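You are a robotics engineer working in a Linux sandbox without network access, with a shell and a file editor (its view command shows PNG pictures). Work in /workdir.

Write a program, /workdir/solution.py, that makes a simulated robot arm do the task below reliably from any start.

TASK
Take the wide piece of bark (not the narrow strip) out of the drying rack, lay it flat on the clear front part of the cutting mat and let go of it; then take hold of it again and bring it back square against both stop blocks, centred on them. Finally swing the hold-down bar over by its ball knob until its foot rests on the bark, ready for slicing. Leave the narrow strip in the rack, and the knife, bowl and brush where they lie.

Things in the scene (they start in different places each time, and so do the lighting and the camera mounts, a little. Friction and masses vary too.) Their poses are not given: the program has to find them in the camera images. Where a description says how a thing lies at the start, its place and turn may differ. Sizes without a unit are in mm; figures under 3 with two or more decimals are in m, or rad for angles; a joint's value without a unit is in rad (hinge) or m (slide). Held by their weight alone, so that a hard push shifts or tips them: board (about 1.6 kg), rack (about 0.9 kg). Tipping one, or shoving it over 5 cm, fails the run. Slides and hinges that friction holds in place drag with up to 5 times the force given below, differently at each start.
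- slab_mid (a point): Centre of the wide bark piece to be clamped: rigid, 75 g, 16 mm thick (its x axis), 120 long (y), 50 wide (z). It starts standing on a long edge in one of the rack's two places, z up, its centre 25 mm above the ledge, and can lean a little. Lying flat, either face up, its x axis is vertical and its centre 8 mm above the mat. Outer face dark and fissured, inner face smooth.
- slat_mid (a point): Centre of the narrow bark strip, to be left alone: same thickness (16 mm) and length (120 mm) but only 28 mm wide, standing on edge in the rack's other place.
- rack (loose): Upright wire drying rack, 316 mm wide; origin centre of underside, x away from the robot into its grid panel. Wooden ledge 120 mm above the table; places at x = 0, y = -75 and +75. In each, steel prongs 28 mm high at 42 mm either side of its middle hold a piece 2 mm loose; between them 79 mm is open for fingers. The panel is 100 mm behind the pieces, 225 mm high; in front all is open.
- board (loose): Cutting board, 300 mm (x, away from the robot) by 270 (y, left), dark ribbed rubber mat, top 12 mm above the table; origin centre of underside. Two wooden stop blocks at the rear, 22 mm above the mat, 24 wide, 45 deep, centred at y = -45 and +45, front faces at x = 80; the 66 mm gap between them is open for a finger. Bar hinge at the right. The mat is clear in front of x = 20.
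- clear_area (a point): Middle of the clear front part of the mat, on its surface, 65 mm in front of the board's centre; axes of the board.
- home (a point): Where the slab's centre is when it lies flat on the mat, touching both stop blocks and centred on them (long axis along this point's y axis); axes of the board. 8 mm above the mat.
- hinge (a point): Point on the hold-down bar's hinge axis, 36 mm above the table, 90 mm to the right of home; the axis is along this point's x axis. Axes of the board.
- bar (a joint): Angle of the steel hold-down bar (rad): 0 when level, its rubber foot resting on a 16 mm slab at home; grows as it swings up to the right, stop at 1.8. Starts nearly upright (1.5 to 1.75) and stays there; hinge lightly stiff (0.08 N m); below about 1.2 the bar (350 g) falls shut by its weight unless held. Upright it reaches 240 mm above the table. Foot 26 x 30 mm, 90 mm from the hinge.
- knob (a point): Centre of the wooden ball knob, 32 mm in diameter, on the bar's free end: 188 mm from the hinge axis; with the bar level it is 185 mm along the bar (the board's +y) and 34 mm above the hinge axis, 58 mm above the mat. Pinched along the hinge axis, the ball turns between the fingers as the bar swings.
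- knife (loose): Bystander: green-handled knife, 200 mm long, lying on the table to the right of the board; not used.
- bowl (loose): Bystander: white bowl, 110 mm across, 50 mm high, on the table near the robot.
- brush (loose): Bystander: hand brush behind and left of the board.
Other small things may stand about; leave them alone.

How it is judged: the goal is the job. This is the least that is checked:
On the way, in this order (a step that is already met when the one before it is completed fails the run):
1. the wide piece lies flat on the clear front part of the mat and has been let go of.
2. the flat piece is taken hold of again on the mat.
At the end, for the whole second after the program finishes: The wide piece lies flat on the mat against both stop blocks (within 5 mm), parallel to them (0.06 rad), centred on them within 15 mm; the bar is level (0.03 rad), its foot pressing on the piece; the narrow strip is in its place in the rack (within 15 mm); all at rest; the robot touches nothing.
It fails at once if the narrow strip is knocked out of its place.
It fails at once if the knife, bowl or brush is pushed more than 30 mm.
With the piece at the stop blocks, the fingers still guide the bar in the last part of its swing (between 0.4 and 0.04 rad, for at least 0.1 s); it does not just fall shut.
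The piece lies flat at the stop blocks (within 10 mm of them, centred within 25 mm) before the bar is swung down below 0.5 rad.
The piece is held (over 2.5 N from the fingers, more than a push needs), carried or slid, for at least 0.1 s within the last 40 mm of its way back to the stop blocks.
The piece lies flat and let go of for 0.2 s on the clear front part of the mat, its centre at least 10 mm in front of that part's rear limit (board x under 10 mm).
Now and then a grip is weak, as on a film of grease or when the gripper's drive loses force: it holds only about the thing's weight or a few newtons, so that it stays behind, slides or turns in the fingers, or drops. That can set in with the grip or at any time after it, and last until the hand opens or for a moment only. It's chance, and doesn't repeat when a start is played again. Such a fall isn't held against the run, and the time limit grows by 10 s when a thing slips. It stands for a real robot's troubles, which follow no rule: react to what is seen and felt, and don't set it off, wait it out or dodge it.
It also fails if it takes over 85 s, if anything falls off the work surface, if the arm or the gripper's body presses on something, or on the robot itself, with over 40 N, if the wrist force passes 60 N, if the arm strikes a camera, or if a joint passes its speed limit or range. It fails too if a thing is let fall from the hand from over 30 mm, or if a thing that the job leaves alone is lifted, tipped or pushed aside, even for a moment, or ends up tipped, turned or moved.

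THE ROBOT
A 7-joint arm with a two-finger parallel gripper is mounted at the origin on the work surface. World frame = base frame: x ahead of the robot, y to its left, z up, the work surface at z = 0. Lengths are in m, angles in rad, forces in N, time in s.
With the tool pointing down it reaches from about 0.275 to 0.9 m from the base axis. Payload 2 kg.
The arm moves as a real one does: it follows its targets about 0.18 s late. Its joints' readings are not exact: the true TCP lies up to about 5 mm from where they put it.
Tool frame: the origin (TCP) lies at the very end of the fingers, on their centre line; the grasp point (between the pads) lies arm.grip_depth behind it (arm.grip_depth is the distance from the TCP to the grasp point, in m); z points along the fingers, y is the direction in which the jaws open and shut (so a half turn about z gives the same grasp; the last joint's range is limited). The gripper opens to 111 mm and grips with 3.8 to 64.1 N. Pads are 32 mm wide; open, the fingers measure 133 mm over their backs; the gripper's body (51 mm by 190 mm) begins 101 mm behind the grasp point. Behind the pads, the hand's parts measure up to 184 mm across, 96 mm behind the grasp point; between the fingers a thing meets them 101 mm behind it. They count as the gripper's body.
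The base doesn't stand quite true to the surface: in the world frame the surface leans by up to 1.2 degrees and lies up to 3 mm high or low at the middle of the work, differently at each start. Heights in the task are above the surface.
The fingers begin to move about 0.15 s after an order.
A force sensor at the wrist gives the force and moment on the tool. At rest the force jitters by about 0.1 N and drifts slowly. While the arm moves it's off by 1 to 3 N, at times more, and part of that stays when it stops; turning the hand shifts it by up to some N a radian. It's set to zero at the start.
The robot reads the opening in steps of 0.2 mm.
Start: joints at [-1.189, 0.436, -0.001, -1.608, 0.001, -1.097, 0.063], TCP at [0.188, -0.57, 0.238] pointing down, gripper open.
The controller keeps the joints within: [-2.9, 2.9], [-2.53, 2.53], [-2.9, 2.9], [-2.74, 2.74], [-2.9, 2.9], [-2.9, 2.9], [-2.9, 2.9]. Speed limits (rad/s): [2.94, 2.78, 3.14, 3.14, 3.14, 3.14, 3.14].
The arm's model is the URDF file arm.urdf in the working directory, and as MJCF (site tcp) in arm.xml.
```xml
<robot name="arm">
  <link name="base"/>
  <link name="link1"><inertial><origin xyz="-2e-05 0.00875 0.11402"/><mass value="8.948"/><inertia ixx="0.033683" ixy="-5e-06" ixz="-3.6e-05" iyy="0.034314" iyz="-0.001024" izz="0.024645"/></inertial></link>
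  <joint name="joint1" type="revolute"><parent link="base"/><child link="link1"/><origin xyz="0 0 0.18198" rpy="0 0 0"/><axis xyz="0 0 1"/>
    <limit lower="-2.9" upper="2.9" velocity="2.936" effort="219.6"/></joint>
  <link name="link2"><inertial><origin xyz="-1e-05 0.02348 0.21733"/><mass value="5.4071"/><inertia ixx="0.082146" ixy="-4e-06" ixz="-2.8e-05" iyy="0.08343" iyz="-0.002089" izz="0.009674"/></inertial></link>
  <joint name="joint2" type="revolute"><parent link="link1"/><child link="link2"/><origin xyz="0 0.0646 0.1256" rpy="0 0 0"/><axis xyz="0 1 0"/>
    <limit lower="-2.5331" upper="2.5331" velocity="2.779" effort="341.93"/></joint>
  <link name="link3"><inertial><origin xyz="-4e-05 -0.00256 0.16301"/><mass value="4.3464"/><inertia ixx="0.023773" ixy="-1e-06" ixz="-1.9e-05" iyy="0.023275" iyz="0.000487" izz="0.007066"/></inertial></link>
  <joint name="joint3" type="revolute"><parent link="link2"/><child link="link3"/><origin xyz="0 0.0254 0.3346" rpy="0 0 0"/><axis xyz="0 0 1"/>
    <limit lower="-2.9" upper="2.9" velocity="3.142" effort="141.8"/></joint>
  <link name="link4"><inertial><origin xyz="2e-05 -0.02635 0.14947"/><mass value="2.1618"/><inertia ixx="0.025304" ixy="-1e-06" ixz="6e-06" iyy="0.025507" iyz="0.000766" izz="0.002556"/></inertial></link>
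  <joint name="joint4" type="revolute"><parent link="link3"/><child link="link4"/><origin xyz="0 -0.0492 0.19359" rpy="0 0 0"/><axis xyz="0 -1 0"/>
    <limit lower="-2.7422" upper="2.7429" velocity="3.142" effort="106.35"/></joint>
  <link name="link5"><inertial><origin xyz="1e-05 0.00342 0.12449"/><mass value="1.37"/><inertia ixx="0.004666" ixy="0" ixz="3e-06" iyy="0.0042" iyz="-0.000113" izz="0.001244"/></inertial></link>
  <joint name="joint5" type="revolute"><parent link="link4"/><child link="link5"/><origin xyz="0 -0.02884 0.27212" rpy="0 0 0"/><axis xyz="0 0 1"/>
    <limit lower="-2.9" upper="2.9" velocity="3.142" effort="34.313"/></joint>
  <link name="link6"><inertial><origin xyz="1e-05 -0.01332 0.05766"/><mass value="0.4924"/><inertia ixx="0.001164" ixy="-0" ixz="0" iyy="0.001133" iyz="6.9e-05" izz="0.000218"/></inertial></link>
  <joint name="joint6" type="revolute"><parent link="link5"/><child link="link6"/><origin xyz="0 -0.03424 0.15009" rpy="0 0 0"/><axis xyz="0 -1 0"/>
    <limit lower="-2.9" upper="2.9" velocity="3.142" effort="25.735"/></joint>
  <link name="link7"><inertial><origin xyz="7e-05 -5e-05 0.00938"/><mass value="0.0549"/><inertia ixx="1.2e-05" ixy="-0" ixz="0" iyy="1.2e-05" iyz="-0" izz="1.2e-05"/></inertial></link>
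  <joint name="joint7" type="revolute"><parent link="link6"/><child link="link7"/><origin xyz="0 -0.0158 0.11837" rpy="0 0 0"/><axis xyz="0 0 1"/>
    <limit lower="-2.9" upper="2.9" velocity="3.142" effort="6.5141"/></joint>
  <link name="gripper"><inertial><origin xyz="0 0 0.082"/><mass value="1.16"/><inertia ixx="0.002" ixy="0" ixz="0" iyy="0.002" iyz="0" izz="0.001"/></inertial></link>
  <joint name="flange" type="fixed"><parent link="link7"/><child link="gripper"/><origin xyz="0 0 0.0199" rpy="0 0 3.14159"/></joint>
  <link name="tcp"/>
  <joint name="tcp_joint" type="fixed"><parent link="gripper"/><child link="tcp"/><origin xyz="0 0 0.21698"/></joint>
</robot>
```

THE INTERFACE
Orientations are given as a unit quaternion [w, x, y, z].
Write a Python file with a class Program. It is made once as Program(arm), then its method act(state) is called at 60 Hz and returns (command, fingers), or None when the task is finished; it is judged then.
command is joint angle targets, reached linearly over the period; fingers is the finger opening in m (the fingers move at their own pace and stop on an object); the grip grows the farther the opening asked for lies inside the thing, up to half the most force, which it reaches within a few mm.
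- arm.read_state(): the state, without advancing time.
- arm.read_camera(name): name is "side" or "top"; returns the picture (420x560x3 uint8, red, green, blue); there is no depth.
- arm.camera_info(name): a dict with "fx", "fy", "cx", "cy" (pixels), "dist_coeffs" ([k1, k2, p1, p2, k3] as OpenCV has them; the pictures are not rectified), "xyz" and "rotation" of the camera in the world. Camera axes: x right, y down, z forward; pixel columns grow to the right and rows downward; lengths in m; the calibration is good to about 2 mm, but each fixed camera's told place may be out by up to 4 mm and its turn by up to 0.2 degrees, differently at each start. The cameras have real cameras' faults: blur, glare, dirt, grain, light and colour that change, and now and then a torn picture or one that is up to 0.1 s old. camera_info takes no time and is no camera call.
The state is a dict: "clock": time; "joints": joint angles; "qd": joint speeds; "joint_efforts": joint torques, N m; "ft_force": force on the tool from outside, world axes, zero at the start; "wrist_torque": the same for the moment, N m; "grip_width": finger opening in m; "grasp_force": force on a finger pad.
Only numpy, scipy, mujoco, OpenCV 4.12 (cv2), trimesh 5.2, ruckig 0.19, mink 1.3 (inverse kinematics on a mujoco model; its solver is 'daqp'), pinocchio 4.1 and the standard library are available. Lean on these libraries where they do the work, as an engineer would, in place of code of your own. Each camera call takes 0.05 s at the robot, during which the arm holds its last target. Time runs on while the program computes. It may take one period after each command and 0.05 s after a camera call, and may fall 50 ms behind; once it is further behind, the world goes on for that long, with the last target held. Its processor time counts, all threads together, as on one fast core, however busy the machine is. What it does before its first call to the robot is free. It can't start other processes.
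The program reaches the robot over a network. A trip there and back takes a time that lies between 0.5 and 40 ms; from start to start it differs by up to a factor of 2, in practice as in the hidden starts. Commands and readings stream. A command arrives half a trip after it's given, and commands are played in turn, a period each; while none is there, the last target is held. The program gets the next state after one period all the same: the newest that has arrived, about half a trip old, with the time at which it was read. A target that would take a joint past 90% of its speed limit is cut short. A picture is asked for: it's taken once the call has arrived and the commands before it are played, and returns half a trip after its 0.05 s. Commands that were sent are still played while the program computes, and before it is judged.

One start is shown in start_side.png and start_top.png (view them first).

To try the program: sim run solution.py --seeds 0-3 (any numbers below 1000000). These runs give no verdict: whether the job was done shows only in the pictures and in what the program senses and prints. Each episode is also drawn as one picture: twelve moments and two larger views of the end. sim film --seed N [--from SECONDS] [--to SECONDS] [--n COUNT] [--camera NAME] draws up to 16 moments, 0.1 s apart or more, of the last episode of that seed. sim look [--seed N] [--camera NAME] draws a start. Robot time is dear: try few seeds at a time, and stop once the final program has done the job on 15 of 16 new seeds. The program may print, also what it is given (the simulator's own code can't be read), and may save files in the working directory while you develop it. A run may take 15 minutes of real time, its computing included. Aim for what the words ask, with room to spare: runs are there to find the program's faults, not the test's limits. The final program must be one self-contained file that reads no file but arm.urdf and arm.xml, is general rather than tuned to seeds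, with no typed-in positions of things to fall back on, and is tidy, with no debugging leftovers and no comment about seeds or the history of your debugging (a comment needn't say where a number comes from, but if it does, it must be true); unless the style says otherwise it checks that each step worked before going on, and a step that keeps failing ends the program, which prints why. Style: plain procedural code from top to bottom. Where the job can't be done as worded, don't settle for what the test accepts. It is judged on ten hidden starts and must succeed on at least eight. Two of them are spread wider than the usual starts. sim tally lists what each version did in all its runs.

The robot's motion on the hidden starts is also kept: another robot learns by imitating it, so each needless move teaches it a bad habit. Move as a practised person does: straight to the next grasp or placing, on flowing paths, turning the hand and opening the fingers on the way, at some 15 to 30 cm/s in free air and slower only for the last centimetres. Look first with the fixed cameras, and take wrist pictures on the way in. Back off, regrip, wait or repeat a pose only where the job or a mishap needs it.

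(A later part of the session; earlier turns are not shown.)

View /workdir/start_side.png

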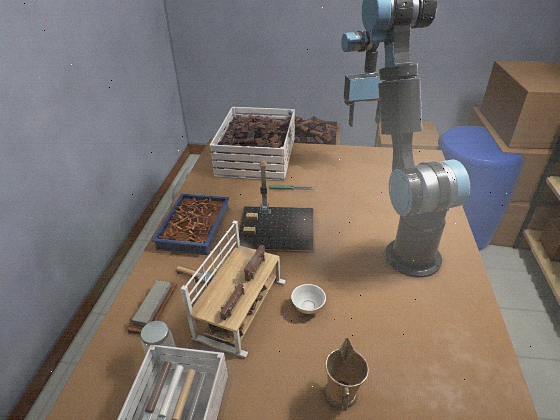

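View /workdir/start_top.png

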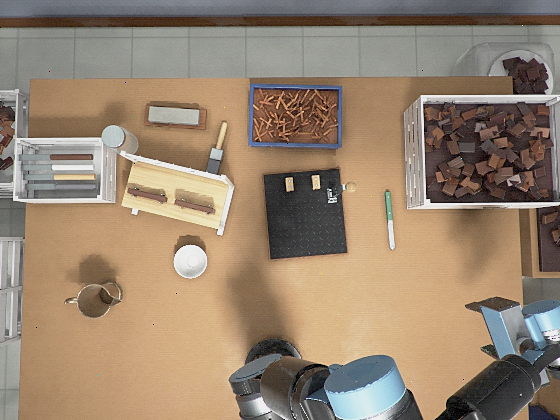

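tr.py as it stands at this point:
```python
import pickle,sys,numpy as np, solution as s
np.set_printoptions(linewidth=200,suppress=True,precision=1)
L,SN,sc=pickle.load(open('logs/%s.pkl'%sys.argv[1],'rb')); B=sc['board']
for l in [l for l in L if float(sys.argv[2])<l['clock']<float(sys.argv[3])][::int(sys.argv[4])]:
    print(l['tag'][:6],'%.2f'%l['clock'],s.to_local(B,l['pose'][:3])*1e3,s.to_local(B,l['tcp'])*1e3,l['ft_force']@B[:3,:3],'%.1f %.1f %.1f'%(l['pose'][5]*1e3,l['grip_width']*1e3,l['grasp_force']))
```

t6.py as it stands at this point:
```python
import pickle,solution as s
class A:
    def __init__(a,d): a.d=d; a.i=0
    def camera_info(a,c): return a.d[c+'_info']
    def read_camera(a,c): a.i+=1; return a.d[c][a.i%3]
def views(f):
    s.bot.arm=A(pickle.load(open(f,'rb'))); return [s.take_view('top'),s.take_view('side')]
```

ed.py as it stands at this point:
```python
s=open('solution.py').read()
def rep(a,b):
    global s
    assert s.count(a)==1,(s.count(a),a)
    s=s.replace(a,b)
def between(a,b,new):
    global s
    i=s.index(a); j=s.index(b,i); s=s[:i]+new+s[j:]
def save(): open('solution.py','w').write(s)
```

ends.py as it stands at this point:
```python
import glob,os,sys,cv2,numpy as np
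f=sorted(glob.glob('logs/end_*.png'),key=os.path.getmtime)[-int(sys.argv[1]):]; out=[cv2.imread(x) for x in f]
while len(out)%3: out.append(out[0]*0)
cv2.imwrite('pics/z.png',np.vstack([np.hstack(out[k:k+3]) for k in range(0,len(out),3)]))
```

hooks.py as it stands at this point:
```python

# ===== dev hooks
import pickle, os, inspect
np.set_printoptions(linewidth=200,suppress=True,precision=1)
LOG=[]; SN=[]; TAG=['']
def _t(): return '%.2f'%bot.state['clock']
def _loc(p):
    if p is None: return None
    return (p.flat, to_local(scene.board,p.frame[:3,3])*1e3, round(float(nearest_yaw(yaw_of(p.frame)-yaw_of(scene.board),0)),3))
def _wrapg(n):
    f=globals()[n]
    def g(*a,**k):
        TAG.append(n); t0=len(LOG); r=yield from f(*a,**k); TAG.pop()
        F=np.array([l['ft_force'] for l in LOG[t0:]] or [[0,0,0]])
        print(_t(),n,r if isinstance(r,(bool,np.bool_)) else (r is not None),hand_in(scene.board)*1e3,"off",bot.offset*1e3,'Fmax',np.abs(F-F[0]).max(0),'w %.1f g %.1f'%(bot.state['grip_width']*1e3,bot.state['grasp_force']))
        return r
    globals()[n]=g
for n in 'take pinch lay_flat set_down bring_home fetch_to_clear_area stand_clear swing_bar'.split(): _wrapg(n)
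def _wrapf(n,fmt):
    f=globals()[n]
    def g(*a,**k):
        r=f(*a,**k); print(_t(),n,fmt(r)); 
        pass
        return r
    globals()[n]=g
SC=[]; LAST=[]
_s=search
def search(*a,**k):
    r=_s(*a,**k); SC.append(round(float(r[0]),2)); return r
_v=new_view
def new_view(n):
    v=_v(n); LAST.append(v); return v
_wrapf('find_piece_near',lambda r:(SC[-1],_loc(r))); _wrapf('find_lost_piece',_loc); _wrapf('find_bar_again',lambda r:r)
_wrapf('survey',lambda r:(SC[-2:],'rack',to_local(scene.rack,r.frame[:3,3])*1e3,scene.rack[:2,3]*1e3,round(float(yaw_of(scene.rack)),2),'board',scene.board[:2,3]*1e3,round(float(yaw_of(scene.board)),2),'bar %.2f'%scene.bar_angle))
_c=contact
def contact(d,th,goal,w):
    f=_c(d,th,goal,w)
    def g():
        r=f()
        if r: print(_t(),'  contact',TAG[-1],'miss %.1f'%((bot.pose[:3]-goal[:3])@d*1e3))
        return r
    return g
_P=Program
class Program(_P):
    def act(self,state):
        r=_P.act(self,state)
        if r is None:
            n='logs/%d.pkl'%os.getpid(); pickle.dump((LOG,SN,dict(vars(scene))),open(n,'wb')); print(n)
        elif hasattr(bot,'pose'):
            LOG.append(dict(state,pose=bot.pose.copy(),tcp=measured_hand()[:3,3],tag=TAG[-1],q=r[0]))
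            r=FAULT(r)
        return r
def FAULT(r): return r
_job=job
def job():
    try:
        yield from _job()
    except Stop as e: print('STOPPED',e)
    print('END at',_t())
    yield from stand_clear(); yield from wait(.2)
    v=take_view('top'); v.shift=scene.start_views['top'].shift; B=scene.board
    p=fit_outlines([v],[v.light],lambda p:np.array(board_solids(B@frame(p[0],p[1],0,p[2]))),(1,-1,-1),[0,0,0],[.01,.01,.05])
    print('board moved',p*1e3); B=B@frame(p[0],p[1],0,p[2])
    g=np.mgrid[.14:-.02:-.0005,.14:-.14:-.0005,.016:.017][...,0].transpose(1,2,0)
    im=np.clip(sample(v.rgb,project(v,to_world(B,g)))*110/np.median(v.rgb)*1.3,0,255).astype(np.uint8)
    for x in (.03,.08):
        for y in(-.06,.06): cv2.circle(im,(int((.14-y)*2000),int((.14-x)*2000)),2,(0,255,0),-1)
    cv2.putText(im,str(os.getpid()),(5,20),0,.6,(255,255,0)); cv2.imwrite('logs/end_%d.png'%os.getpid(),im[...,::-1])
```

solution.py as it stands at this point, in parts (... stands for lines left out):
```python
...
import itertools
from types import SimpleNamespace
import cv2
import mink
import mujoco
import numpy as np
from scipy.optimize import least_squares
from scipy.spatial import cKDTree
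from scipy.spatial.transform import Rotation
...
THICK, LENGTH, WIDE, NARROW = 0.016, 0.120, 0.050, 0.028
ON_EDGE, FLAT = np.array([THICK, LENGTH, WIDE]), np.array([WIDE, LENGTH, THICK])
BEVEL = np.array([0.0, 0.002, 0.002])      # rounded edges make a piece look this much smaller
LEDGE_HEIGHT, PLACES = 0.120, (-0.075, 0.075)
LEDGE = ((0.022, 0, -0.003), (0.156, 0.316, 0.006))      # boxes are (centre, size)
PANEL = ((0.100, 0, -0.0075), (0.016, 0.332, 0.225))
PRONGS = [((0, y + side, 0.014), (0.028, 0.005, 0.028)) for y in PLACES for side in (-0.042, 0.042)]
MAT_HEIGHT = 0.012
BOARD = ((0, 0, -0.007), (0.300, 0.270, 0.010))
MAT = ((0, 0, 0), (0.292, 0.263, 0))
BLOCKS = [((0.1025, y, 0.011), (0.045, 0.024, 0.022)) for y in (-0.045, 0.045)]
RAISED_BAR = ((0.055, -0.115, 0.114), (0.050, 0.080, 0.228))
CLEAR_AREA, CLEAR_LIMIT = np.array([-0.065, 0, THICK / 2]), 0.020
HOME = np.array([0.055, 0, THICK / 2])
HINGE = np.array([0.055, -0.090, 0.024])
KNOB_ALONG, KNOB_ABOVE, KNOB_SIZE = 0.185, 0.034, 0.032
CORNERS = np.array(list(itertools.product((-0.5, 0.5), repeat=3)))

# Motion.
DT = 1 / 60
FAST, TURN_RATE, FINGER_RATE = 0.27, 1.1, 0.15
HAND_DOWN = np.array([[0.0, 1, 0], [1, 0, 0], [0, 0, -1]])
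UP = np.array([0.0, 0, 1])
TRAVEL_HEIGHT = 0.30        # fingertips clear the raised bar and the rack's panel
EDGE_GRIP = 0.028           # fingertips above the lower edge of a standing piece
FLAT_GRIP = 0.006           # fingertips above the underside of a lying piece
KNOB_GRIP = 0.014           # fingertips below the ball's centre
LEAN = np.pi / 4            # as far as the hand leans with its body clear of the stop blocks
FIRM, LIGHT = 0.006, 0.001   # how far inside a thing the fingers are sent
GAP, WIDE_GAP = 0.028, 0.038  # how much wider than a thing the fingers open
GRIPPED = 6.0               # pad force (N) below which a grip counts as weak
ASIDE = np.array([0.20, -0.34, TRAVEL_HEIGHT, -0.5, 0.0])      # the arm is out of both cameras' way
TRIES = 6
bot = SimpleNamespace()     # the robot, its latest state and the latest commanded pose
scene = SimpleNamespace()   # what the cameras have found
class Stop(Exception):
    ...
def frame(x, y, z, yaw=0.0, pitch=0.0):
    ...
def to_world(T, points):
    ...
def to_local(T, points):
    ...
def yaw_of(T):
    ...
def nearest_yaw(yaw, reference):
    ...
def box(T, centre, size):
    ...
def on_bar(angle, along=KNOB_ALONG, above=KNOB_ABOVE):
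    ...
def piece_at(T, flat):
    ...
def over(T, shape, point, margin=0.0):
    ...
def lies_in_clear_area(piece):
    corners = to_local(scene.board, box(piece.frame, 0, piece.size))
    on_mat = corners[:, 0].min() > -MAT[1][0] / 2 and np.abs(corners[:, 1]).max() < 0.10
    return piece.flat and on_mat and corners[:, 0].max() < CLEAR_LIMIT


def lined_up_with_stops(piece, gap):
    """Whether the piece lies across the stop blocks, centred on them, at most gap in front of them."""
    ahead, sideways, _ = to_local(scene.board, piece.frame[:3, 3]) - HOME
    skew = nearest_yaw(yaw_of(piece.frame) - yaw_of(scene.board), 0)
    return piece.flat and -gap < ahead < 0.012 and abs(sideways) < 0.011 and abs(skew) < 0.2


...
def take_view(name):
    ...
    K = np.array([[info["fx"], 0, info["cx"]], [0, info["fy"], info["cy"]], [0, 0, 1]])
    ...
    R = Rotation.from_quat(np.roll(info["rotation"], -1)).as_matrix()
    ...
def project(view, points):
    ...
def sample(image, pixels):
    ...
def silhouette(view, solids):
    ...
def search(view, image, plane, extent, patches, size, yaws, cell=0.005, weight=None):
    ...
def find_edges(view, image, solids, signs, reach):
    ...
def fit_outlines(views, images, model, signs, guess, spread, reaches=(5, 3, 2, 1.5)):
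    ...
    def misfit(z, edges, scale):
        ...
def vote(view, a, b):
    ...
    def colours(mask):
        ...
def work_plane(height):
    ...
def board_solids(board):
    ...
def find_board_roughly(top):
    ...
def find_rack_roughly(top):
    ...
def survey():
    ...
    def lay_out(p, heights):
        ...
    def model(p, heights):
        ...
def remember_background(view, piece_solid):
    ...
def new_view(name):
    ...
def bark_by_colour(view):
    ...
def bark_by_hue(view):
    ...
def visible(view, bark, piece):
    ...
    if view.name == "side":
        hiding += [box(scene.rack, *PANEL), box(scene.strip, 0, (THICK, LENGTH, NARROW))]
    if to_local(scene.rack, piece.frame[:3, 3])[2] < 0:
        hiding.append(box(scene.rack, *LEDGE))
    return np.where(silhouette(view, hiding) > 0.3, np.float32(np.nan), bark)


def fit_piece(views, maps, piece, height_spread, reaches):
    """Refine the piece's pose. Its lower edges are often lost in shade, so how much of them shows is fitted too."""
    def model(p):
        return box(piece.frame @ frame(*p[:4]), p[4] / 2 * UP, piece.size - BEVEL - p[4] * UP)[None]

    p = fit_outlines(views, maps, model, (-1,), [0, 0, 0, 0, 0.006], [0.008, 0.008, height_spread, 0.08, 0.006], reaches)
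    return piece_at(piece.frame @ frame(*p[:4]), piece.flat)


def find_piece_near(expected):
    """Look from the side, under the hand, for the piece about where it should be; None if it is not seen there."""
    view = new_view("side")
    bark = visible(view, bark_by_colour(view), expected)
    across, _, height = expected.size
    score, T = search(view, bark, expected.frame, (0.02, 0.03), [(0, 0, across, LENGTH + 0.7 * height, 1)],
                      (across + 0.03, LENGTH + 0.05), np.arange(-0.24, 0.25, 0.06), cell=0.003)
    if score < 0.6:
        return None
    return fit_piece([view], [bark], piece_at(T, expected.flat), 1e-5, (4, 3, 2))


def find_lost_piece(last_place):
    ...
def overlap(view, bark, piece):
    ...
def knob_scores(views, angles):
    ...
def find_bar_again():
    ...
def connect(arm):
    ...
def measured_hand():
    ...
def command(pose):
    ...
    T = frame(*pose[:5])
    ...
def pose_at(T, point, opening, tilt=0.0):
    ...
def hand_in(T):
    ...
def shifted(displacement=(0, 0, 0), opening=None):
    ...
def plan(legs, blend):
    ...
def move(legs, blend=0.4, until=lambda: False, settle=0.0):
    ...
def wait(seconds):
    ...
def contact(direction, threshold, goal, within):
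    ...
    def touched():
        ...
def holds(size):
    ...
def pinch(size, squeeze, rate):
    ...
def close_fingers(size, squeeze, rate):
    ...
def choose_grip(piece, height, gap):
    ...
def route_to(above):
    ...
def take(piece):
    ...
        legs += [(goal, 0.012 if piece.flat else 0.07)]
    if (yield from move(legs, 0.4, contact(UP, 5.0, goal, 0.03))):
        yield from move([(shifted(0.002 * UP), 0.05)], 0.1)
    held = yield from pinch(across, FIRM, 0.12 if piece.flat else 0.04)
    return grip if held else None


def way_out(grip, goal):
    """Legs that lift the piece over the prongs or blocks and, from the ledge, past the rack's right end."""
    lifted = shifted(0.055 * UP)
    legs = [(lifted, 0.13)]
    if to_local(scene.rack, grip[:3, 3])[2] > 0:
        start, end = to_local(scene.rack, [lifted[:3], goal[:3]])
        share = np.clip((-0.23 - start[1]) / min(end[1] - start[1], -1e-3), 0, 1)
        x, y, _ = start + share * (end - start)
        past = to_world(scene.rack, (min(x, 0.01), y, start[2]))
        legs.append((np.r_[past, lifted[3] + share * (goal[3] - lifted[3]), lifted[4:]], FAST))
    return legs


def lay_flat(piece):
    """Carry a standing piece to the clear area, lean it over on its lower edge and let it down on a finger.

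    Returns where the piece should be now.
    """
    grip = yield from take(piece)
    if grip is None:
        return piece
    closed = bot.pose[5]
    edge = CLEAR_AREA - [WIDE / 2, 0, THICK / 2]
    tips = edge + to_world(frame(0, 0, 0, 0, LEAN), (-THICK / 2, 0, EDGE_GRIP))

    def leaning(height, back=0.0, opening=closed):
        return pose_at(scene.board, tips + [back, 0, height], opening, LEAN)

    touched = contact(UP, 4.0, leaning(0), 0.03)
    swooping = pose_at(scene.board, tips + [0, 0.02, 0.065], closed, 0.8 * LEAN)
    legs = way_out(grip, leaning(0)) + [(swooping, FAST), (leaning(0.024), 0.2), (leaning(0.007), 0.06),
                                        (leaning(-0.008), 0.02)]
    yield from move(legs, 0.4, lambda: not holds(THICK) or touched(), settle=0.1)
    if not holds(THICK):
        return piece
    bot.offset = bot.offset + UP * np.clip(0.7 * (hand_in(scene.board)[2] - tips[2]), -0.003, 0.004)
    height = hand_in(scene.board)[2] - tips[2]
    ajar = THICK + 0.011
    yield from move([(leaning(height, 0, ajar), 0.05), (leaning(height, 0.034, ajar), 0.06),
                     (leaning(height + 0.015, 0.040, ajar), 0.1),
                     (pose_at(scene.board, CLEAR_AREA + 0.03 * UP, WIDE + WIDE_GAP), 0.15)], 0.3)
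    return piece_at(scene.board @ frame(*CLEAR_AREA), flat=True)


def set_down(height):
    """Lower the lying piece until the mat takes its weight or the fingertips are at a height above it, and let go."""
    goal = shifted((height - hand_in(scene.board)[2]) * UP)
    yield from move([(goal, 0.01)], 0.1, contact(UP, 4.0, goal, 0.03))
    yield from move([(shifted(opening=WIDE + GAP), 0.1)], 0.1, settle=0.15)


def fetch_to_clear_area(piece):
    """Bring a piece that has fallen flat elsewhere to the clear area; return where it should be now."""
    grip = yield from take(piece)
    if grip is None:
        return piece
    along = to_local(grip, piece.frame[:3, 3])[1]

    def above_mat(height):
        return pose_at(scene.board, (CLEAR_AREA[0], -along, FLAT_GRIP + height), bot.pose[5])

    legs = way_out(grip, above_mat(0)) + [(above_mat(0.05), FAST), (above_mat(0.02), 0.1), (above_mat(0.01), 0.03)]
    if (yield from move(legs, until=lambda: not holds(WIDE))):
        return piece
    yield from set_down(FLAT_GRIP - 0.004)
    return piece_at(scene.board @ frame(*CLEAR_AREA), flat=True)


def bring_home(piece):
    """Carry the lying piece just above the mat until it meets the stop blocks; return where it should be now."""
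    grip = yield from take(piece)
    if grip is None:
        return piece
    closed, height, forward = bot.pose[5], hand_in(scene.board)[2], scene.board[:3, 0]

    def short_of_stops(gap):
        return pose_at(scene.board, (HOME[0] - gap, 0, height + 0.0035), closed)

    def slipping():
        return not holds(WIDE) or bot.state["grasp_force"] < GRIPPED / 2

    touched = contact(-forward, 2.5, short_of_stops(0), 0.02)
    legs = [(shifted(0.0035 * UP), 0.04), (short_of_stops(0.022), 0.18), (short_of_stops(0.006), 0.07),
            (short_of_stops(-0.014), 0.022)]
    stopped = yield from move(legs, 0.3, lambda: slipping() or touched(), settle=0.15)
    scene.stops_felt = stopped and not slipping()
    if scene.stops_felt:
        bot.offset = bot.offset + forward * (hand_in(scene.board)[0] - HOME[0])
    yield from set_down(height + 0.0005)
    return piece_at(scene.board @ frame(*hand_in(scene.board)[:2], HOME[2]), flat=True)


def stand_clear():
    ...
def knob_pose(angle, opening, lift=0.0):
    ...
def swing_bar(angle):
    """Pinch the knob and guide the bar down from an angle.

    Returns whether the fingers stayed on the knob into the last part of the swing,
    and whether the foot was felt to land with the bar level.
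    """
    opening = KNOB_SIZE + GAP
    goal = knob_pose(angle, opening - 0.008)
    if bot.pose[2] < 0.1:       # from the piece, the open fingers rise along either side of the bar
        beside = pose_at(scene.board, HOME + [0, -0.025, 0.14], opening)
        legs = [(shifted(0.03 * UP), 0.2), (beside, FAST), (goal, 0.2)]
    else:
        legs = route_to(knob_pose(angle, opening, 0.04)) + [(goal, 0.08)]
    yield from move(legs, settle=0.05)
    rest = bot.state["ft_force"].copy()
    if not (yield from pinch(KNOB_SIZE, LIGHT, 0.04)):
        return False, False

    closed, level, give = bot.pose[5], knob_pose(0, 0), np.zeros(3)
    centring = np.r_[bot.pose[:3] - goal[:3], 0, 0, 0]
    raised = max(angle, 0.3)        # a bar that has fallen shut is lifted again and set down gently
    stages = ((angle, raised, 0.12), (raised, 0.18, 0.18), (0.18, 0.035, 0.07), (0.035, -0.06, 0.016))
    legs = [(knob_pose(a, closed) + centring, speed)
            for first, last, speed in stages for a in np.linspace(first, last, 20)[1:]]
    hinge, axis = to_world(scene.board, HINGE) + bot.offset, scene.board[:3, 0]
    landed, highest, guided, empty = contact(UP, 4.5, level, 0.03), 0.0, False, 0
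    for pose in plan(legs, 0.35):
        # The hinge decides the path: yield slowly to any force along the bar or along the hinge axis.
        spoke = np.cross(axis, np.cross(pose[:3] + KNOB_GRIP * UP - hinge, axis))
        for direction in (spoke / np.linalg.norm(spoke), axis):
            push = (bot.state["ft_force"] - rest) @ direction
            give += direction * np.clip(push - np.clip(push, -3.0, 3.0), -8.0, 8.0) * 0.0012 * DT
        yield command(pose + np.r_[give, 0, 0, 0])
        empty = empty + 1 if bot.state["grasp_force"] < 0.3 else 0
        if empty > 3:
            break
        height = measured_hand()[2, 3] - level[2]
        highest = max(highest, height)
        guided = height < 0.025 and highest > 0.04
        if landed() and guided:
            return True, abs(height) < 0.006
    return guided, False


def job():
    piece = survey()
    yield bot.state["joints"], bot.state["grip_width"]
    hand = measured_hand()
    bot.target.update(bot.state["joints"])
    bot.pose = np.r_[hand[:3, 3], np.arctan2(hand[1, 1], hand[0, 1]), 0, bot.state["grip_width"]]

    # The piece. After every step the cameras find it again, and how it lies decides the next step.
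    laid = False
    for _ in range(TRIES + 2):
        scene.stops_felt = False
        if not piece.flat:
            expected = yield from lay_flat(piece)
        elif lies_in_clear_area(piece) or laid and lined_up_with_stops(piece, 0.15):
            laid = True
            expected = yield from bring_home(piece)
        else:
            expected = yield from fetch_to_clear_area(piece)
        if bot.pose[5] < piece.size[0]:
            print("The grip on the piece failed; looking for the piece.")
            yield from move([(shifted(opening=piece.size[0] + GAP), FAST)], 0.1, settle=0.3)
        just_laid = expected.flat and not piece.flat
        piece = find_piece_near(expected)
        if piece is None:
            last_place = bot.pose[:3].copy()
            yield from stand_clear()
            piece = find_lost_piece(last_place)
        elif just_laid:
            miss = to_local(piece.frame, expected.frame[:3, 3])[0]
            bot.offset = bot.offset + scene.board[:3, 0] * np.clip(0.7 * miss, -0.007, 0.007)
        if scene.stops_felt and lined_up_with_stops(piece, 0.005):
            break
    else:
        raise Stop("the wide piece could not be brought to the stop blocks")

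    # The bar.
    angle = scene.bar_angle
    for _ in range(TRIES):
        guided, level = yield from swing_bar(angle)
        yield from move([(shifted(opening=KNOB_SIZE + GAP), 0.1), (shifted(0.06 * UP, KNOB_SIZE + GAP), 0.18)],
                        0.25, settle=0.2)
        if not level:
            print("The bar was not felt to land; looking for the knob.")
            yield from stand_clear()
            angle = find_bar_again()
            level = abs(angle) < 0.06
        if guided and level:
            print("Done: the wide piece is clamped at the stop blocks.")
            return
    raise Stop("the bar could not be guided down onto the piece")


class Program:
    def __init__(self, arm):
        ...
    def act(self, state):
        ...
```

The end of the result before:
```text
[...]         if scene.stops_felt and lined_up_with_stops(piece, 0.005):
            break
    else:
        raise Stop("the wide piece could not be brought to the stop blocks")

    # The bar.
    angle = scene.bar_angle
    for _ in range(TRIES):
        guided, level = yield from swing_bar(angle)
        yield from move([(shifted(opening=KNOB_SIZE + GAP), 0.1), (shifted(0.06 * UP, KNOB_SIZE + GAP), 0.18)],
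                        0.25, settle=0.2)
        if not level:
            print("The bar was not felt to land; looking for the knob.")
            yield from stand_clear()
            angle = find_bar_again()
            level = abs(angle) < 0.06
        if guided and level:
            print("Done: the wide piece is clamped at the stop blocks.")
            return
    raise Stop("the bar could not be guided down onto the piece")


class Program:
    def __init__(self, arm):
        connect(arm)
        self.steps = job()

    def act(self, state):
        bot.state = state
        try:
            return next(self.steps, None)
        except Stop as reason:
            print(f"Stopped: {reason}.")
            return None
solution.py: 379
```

```bash
cd /workdir; for p in 21628 21630; do python tr.py $p 6.0 6.65 4 | cut -c1-130; python tr.py $p 9.2 9.9 4| cut -c1-130; echo; done
cat > t10.py <<'E'
import pickle,glob,os,numpy as np,solution as s; from t6 import A
def fr(v):
    r=[]
    for P in (s.CLEAR_AREA,s.HOME):
        p=s.piece_at(s.scene.board@s.frame(*P),True); m=s.silhouette(v,[s.box(p.frame,0,p.size)])>.5
        r.append(np.isfinite(s.visible(v,v.light,p))[m].mean())
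    return r
R=[]
for f in glob.glob('data/*'):
    s.bot.arm=A(pickle.load(open(f,'rb'))); s.survey(); R.append(fr(s.scene.start_views['side']))
np.set_printoptions(precision=2,suppress=True,linewidth=200); R=np.array(R); print(np.sort(R,0)[:12].T)
for n in (21626,21627,21628,21630,23575):
    vars(s.scene).update(pickle.load(open('logs/%d.pkl'%n,'rb'))[2]); print(n,np.round(fr(s.scene.start_views['side']),2))
E
OMP_NUM_THREADS=1 python t10.py; sim tally | tail -12
```

```text
lay_fl 6.01 [-118.3  494.3  136.1] [-118.3  494.4  136. ] [ 0.9 -2.2  0.3] 10.0 16.0 32.0
lay_fl 6.08 [-118.3  494.3  137.3] [-118.3  494.3  136. ] [ 0.9 -2.1  0.4] 10.0 16.0 32.0
lay_fl 6.14 [-118.3  494.3  140.6] [-118.3  494.4  136. ] [ 1.1 -2.2 -0.4] 10.0 16.0 24.0
lay_fl 6.21 [-118.2  494.2  146.6] [-118.3  494.3  136. ] [ 1.5 -2.1 -0.4] 10.0 16.0 4.4
lay_fl 6.28 [-118.2  494.2  154.5] [-119.1  493.7  136.7] [ 1.3 -2.6 -1.4] 10.0 16.0 3.7
lay_fl 6.34 [-118.2  494.1  163.1] [-119.6  493.3  139.7] [ 1.1 -2.6 -1.6] 10.0 16.0 3.7
lay_fl 6.41 [-118.2  494.   171.7] [-119.4  493.3  145.6] [ 0.8 -1.7 -2.3] 10.0 16.0 3.7
lay_fl 6.47 [-118.3  492.6  179.7] [-118.8  493.7  153.6] [ 0.4 -1.3 -0.9] 10.0 15.8 3.6
lay_fl 6.54 [-118.7  487.5  185.9] [-118.2  494.1  162.6] [ 1.6 -2.  -0. ] 10.0 11.4 0.0
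 6.61 [-118.8  485.3  187.1] [-117.8  493.9  171.5] [ 0.8 -0.8 -0.4] 10.7 10.4 0.0
lay_fl 9.22 [-118.4  495.   136. ] [-118.4  495.1  136.2] [ 1.  -2.5  2.9] 10.0 16.0 32.0
lay_fl 9.28 [-118.4  495.   136.3] [-118.3  495.1  136.2] [ 0.8 -2.6  3.7] 10.0 16.0 32.0
lay_fl 9.35 [-118.4  495.   137.8] [-118.4  495.1  136.2] [ 0.9 -2.6  3.7] 10.0 16.0 32.0
lay_fl 9.42 [-118.4  495.   141.8] [-118.4  495.2  136.1] [ 1.  -2.1  0.4] 10.0 16.0 10.1
lay_fl 9.48 [-118.3  494.9  148.4] [-118.5  495.   136.1] [ 1.3 -2.2 -0.4] 10.0 16.0 4.2
lay_fl 9.55 [-118.3  494.9  156.6] [-119.4  494.3  137.1] [ 0.7 -3.  -1.6] 10.0 16.0 4.0
lay_fl 9.62 [-118.3  494.8  165.2] [-119.8  493.9  140.8] [ 1.1 -2.6 -0.8] 10.0 16.0 4.0
lay_fl 9.68 [-118.3  494.5  173.8] [-119.5  494.1  147.3] [ 0.6 -3.1  0.1] 10.0 16.0 4.0
lay_fl 9.75 [-118.4  492.4  181.5] [-118.9  494.5  155.7] [ 0.9 -2.6 -1.3] 10.0 14.5 0.0
lay_fl 9.82 [-118.9  486.   187.1] [-118.3  494.9  164.8] [ 1.  -2.1 -0.1] 10.0 11.0 0.0
 9.88 [-118.9  486.   187.1] [-118.1  494.5  173.5] [ 1.3 -1.8  0.8] 12.0 10.4 0.0

pinch 6.01 [-76.1 445.5 136. ] [-76.  445.5 136.1] [-6.6 -2.4  0.1] 10.0 16.8 0.1
lay_fl 6.08 [-76.1 445.5 136. ] [-76.  445.5 136.1] [-6.9 -1.8  1.2] 10.0 16.0 32.0
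lay_fl 6.14 [-76.1 445.5 136.5] [-76.  445.5 136.1] [-6.8 -1.9  1.1] 10.0 16.0 32.0
lay_fl 6.21 [-76.1 445.4 138.6] [-75.9 445.5 136.1] [-6.8 -2.   1.1] 10.0 16.0 32.0
lay_fl 6.28 [-76.1 445.4 143.3] [-76.  445.5 136.1] [-6.9 -1.8  1.1] 10.0 16.0 32.0
lay_fl 6.34 [-76.1 445.3 150.3] [-76.3 445.2 136.2] [-6.6 -1.7 -1.1] 10.0 16.0 32.0
lay_fl 6.41 [-76.  445.2 158.7] [-77.  444.4 137.7] [-4.8 -3.1 -2.4] 10.0 16.0 32.0
lay_fl 6.47 [-76.  445.  167.4] [-77.1 444.1 142.1] [-6.5 -3.1 -2.1] 10.0 16.0 32.0
lay_fl 6.54 [-76.2 444.5 175.9] [-76.8 444.2 149.2] [-6.  -2.  -1.6] 10.0 16.0 32.0
lay_fl 6.61 [-77.5 441.8 183.1] [-76.3 444.6 157.9] [-7.2 -1.5 -1.8] 10.0 16.0 32.0
lay_fl 9.21 [-75.9  -0.   31.5] [-76.9   0.7  41.1] [-7.4 -3.9  1.4] 10.0 16.0 32.0
lay_fl 9.28 [-75.9  -0.   29.9] [-76.6   0.3  38.6] [-7.  -4.2  2.6] 10.0 16.0 32.0
lay_fl 9.34 [-75.9  -0.   28.5] [-76.2   0.1  36.8] [-7.2 -4.   2.6] 10.0 16.0 32.0
lay_fl 9.41 [-75.9  -0.   27.2] [-75.5  -0.1  34.8] [-7.6 -4.3  2.8] 10.0 16.0 32.0
lay_fl 9.47 [-75.9  -0.   25.9] [-75.3  -0.2  32.8] [-7.6 -4.4  2.8] 10.0 16.0 32.0
lay_fl 9.54 [-75.9  -0.   24.5] [-75.4  -0.2  30.7] [-7.1 -4.1  2.3] 10.0 16.0 32.0
lay_fl 9.61 [-75.9  -0.   23.2] [-75.6  -0.2  28.7] [-6.9 -4.3  2.5] 10.0 16.0 32.0
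lay_fl 9.68 [-75.6  -0.2  28.6] [-75.6  -0.2  28. ] [ 0.6 -1.5 20.2] 10.1 16.0 32.0
lay_fl 9.74 [-75.7  -0.2  28.6] [-75.5  -0.2  28. ] [-3.1 -2.2 15.5] 11.9 16.0 32.0
lay_fl 9.81 [-75.6  -0.1  28.6] [-75.5  -0.1  28.1] [-5.6 -2.8 11. ] 17.0 16.0 32.0
lay_fl 9.88 [-74.5  -0.1  28.6] [-75.5  -0.2  28.3] [-7.5 -3.4  6.5] 23.1 16.0 32.0

[[0.57 0.96 0.97 0.99 1.   1.   1.   1.   1.   1.   1.   1.  ]
 [0.09 0.21 0.26 0.59 0.62 0.74 0.78 0.83 0.84 0.85 0.86 0.86]]
21626 [1.   0.85]
21627 [1.   0.55]
21628 [1.   0.86]
21630 [0.09 0.86]
23575 [1.   0.18]
version 10, probe.py: 32 runs, on seeds 100-131; peak wrist force 0 N, highest fall 0 mm, largest shift of a thing to be left alone 0 mm
version 11, f1.py: 3 runs, on seeds 14-16; peak wrist force 45 N, highest fall 58 mm, largest shift of a thing to be left alone 2 mm
version 12, f2.py: 1 runs, on seeds 17; peak wrist force 17 N, highest fall 0 mm, largest shift of a thing to be left alone 0 mm
version 13, f3.py: 2 runs, on seeds 18-19; peak wrist force 24 N, highest fall 124 mm, largest shift of a thing to be left alone 2 mm
version 14, f4.py: 1 runs, on seeds 20; peak wrist force 18 N, highest fall 1 mm, largest shift of a thing to be left alone 0 mm
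version 15, f1.py: 4 runs, on seeds 9,14,21-22; peak wrist force 5 N, highest fall 56 mm, largest shift of a thing to be left alone 0 mm
version 16, f2.py: 4 runs, on seeds 4,11,23-24; peak wrist force 4 N, highest fall 152 mm, largest shift of a thing to be left alone 0 mm
version 17, f3.py: 4 runs, on seeds 13,19,25-26; peak wrist force 10 N, highest fall 124 mm, largest shift of a thing to be left alone 2 mm
version 18, f3.py: 1 runs, on seeds 19; peak wrist force 18 N, highest fall 99 mm, largest shift of a thing to be left alone 2 mm
version 19, f2.py: 2 runs, on seeds 4,24; peak wrist force 26 N, highest fall 126 mm, largest shift of a thing to be left alone 168 mm
version 20, dev.py: 6 runs, on seeds 27-32; peak wrist force 18 N, highest fall 0 mm, largest shift of a thing to be left alone 0 mm
The program as it stands hasn't run.
```

```bash
cd /workdir; python - <<'E'
from ed import *
between('def way_out(','def lay_flat(','''def way_out(grip, goal):
    """Legs that lift the piece over the prongs, blocks or bowl and take it past the rack's right end."""
    on_ledge = to_local(scene.rack, grip[:3, 3])[2] > 0
    lifted = shifted((0.055 if on_ledge else 0.085) * UP)
    start, end = to_local(scene.rack, [lifted[:3], goal[:3]])
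    legs = [(lifted, 0.13)]
    if start[1] > RACK_END and (on_ledge or start[0] < 0):
        share = np.clip((RACK_END - start[1]) / min(end[1] - start[1], -1e-3), 0, 1)
        x, y, _ = start + share * (end - start)
        past = to_world(scene.rack, (min(x, 0.01 if on_ledge else -0.17), y, start[2]))
        legs.append((np.r_[past, lifted[3] + share * (goal[3] - lifted[3]), lifted[4:]], FAST))
    return legs


''')
rep("EDGE_GRIP = 0.028 ","RACK_END = -0.23            # a carried piece is clear of the rack beyond this y of the rack's frame\nEDGE_GRIP = 0.028 ")
rep('''on a finger.

    Returns where the piece should be now.
    """''','''on a finger."""''')
rep(" to the clear area; return where it should be now."," to the clear area.")
rep("stop blocks; return where it should be now.","stop blocks.")
s2=s.replace("        return piece\n    closed","        return piece, False\n    closed")
import ed; ed.s=ed.s.replace("        return piece\n","        return piece, False\n").replace("*CLEAR_AREA), flat=True)\n","*CLEAR_AREA), flat=True), True\n")
rep('''    scene.stops_felt = stopped and not slipping()
    if scene.stops_felt:''','''    at_stops = stopped and not slipping()
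    if at_stops:''')
rep("HOME[2]), flat=True)\n","HOME[2]), flat=True), at_stops\n")
rep("def lay_flat(piece):","# Each of the next steps returns where the piece should be now, and whether the step was felt to work.\n\ndef lay_flat(piece):")
# set_down is a helper: keep it ahead of the three steps
i=ed.s.index('def set_down('); j=ed.s.index('def fetch_to_clear_area('); sd=ed.s[i:j]; rep(sd,''); rep('# Each of the next steps',sd+'# Each of the next three steps')
rep("    if score < 0.6:\n","    if score < 0.57:\n")
rep("def fit_piece(",'''def hidden_from_side(piece):
    view = scene.start_views["side"]
    outline = silhouette(view, [box(piece.frame, 0, piece.size)]) > 0.5
    return np.isnan(visible(view, view.light, piece))[outline].mean() > 0.7


def fit_piece(''')
rep("    p = fit_outlines(views, maps, model, (-1,), [0, 0, 0, 0, 0.006], [0.008, 0.008, height_spread, 0.08, 0.006], reaches)","    spread = [0.008, 0.008, height_spread, 0.08, 0.006]\n    p = fit_outlines(views, maps, model, (-1,), [0, 0, 0, 0, 0.006], spread, reaches)")
rep("raised = max(angle, 0.3)        #","raised = max(angle, 0.38)       #")
rep("highest > 0.04","highest > 0.035")
between('def job():','class Program','''def look_for(expected):
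    """Find the piece after a step: under the hand if it is about where expected, else with the arm out of the way."""
    piece = find_piece_near(expected)
    if piece is None:
        last_place = bot.pose[:3].copy()
        yield from stand_clear()
        piece = find_lost_piece(last_place)
    return piece


def place_piece(piece):
    """Get the piece to the stop blocks by way of the clear area. How it is found to lie decides each next step."""
    laid, mishap = False, False
    for _ in range(TRIES):
        if not piece.flat:
            step = lay_flat
        elif lies_in_clear_area(piece) or (laid and lined_up_with_stops(piece, 0.15)):
            step, laid = bring_home, True
        else:
            step = fetch_to_clear_area
        expected, felt = yield from step(piece)
        if not felt:
            mishap = True
            print(f"At {bot.state['clock']:.1f} s {step.__name__} did not feel right; looking for the piece.")
            if bot.pose[5] < piece.size[0]:
                yield from move([(shifted(opening=piece.size[0] + GAP), FAST)], 0.1, settle=0.3)
        if not mishap and hidden_from_side(expected):
            piece = expected        # behind the rack; the fingers' width and the contact vouch for it
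        else:
            piece = yield from look_for(expected)
        if step is lay_flat and piece.flat and not mishap:
            miss = to_local(piece.frame, expected.frame[:3, 3])[0]
            bot.offset = bot.offset + scene.board[:3, 0] * np.clip(0.7 * miss, -0.007, 0.007)
        if step is bring_home and felt and lined_up_with_stops(piece, 0.005):
            return piece
    raise Stop("the wide piece could not be brought to the stop blocks")


def clamp_piece():
    """Guide the bar down and let go of the knob; if it slips, find the knob and take it again."""
    angle, opening = scene.bar_angle, KNOB_SIZE + GAP
    for _ in range(TRIES):
        guided, level = yield from swing_bar(angle)
        yield from move([(shifted(opening=opening), 0.1), (shifted(0.06 * UP, opening), 0.18)], 0.25, settle=0.2)
        if not level:
            print(f"At {bot.state['clock']:.1f} s the bar was not felt to land; looking for the knob.")
            yield from stand_clear()
            angle = find_bar_again()
            level = abs(angle) < 0.06
        if guided and level:
            return
    raise Stop("the bar could not be guided down onto the piece")


def job():
    piece = survey()
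    yield bot.state["joints"], bot.state["grip_width"]      # hold still for a period to get a fresh state
    hand = measured_hand()
    bot.target.update(bot.state["joints"])
    bot.pose = np.r_[hand[:3, 3], np.arctan2(hand[1, 1], hand[0, 1]), 0, bot.state["grip_width"]]
    piece = yield from place_piece(piece)
    yield from clamp_piece()
    sideways = to_local(scene.board, piece.frame[:3, 3])[1]
    print(f"Done: the wide piece is clamped at the stop blocks, about {abs(sideways) * 1000:.0f} mm off centre.")


''')
rep("TRIES = 6","TRIES = 7")
save()
E
grep -n "return piece" solution.py; awk 'length>120{print FILENAME": "FNR}' solution.py; python -m pyflakes solution.py 2>&1 | head
sed -i 's/    globals()\[n\]=g$/    g.__name__=n; globals()[n]=g/' hooks.py
mk(){ (cat solution.py hooks.py fault.py; echo "STEP,DELAY='$2',$3") > $1; }
mk f2.py lay_flat 1.2; mk f3.py swing_bar 1.0; cat solution.py hooks.py > dev.py
F="grep -v -e set_down -e take -e drawn -e pinch -e printed -e stand_clear -e contact.bring -e END -e logs/"
sim run f2.py --seeds 4,24 | $F; sim run f3.py --seeds 29 | $F; sim tally | tail -3; python ends.py 3
```

View /workdir/pics/z.png

```text
112:    return piece.flat and on_mat and corners[:, 0].max() < CLEAR_LIMIT
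119:    return piece.flat and -gap < ahead < 0.012 and abs(sideways) < 0.011 and abs(skew) < 0.2
308:        return pieces, [box(T, 0, (THICK, LENGTH, h) - BEVEL) for T, h in zip(pieces, heights)]
328:    return piece_at(pieces[wide], flat=False)
388:    return piece_at(piece.frame @ frame(*p[:4]), piece.flat)
428:    return piece
678:        return piece, False
692:        return piece, False
699:    return piece_at(scene.board @ frame(*CLEAR_AREA), flat=True), True
706:        return piece, False
714:        return piece, False
716:    return piece_at(scene.board @ frame(*CLEAR_AREA), flat=True), True
723:        return piece, False
740:    return piece_at(scene.board @ frame(*hand_in(scene.board)[:2], HOME[2]), flat=True), at_stops
804:    return piece
831:            return piece
seed 4: ran (36.58 s, 0.78 s of it while the program computed)
  peaks (forces smoothed over 0.04 s; joint_speed as a share of its limit): {'wrist_N': 27.92, 'joint_speed': 0.31}
    0.00 survey ([0.8, 0.68], 'rack', array([  0.7, -74.2,  25. ]), array([508.5, 231.4]), 0.12, 'board', array([ 517.8, -179.6]), 0.14, 'bar 1.73')
    7.14 lay_flat True [-27.7 138.3 165. ] off [0. 0. 0.] Fmax [7.1 4.5 4.1] w 22.0 g 0.0
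    At 7.1 s lay_flat did not feel right; looking for the piece.
    7.78 find_piece_near (0.32, None)
    10.47 find_lost_piece (True, array([-142.9,  293.2,   -3.1]), 0.718)
    20.88 fetch_to_clear_area True [-64.9   0.    7.3] off [0. 0. 0.] Fmax [ 2.8  7.2 29.7] w 74.7 g 0.0
    20.88 find_piece_near (0.89, (True, array([-65.7,  -5.2,   8. ]), 0.007))
    25.14 bring_home True [55.  -0.5  6.5] off [ 0.  0. -0.] Fmax [5.  2.1 2.8] w 74.7 g 0.0
    25.14 find_piece_near (0.89, (True, array([55.8,  1.3,  8. ]), 0.006))
    31.00   contact swing_bar miss -0.8
    31.00 swing_bar True [56.3 95.2 43.2] off [ 0.  0. -0.] Fmax [5.  5.1 5.3] w 31.3 g 10.4
    Done: the wide piece is clamped at the stop blocks, about 1 mm off centre.
    board moved [ -0.2   0.  -11. ]
seed 24: ran (39.45 s, 0.69 s of it while the program computed)
  peaks (forces smoothed over 0.04 s; joint_speed as a share of its limit): {'wrist_N': 29.7, 'joint_speed': 0.35}
    0.00 survey ([0.88, 0.76], 'rack', array([-0.6, 74.4, 25. ]), array([477.1, 298.2]), -0.26, 'board', array([ 564. , -214.4]), 0.0, 'bar 1.64')
    7.77 lay_flat True [-114.2  381.3  191. ] off [0. 0. 0.] Fmax [4.7 3.9 2.4] w 22.0 g 0.0
    At 7.8 s lay_flat did not feel right; looking for the piece.
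    8.40 find_piece_near (0.33, None)
    11.57 find_lost_piece (True, array([-203. ,  475.5,   -5.5]), 0.695)
    23.79 fetch_to_clear_area True [-64.4  45.2   5.7] off [0. 0. 0.] Fmax [ 4.   8.1 30.8] w 74.7 g 0.0
    23.79 find_piece_near (0.85, (True, array([-63.9,  -2.4,   8. ]), 0.007))
    28.27 bring_home True [55.  -0.1  6.5] off [-0.9 -0.  -0. ] Fmax [5.3 2.  1.8] w 74.7 g 0.0
    28.27 find_piece_near (0.87, (True, array([57.1, -0.5,  8. ]), 0.003))
    33.72   contact swing_bar miss -0.5
    33.72 swing_bar True [55.2 96.3 43.5] off [-0.9 -0.  -0. ] Fmax [4.5 4.5 6.2] w 31.3 g 10.4
    Done: the wide piece is clamped at the stop blocks, about 1 mm off centre.
    board moved [ 0.1 -0.1  2.4]
2 run
seed 29: ran (34.09 s, 0.36 s of it while the program computed)
  peaks (forces smoothed over 0.04 s; joint_speed as a share of its limit): {'wrist_N': 18.56, 'joint_speed': 0.47}
    0.00 survey ([0.86, 0.76], 'rack', array([-0.3, 75.8, 25. ]), array([416.5, 231.9]), -0.57, 'board', array([ 503.5, -155. ]), -0.07, 'bar 1.52')
    9.71   contact lay_flat miss 3.2
    11.57 lay_flat True [-65.   0.  38.] off [0.  0.  2.2] Fmax [ 9.5  5.8 20.1] w 82.7 g 0.0
    15.46 bring_home True [55.  -0.1  6.5] off [-0.7  0.   2.2] Fmax [3.4 1.3 1.8] w 74.7 g 0.0
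    15.46 find_piece_near (0.79, (True, array([57.8,  1.7,  8. ]), 0.046))
    19.24 swing_bar True [ 55.1  58.1 127.4] off [-0.7  0.   2.2] Fmax [5.2 4.5 9.5] w 44.1 g 0.0
    At 20.2 s the bar was not felt to land; looking for the knob.
    22.76 find_bar_again 0.7120000000000007
    28.46   contact swing_bar miss -0.6
    28.46 swing_bar True [56.2 95.7 43.5] off [-0.7  0.   2.2] Fmax [6.4 4.7 7.1] w 31.3 g 10.4
    Done: the wide piece is clamped at the stop blocks, about 2 mm off centre.
    board moved [-0.   0.1 -0.2]
1 run
version 21, f2.py: 2 runs, on seeds 4,24; peak wrist force 30 N, highest fall 139 mm, largest shift of a thing to be left alone 0 mm
version 22, f3.py: 1 runs, on seeds 29; peak wrist force 19 N, highest fall 0 mm, largest shift of a thing to be left alone 0 mm
The program as it stands hasn't run.
```

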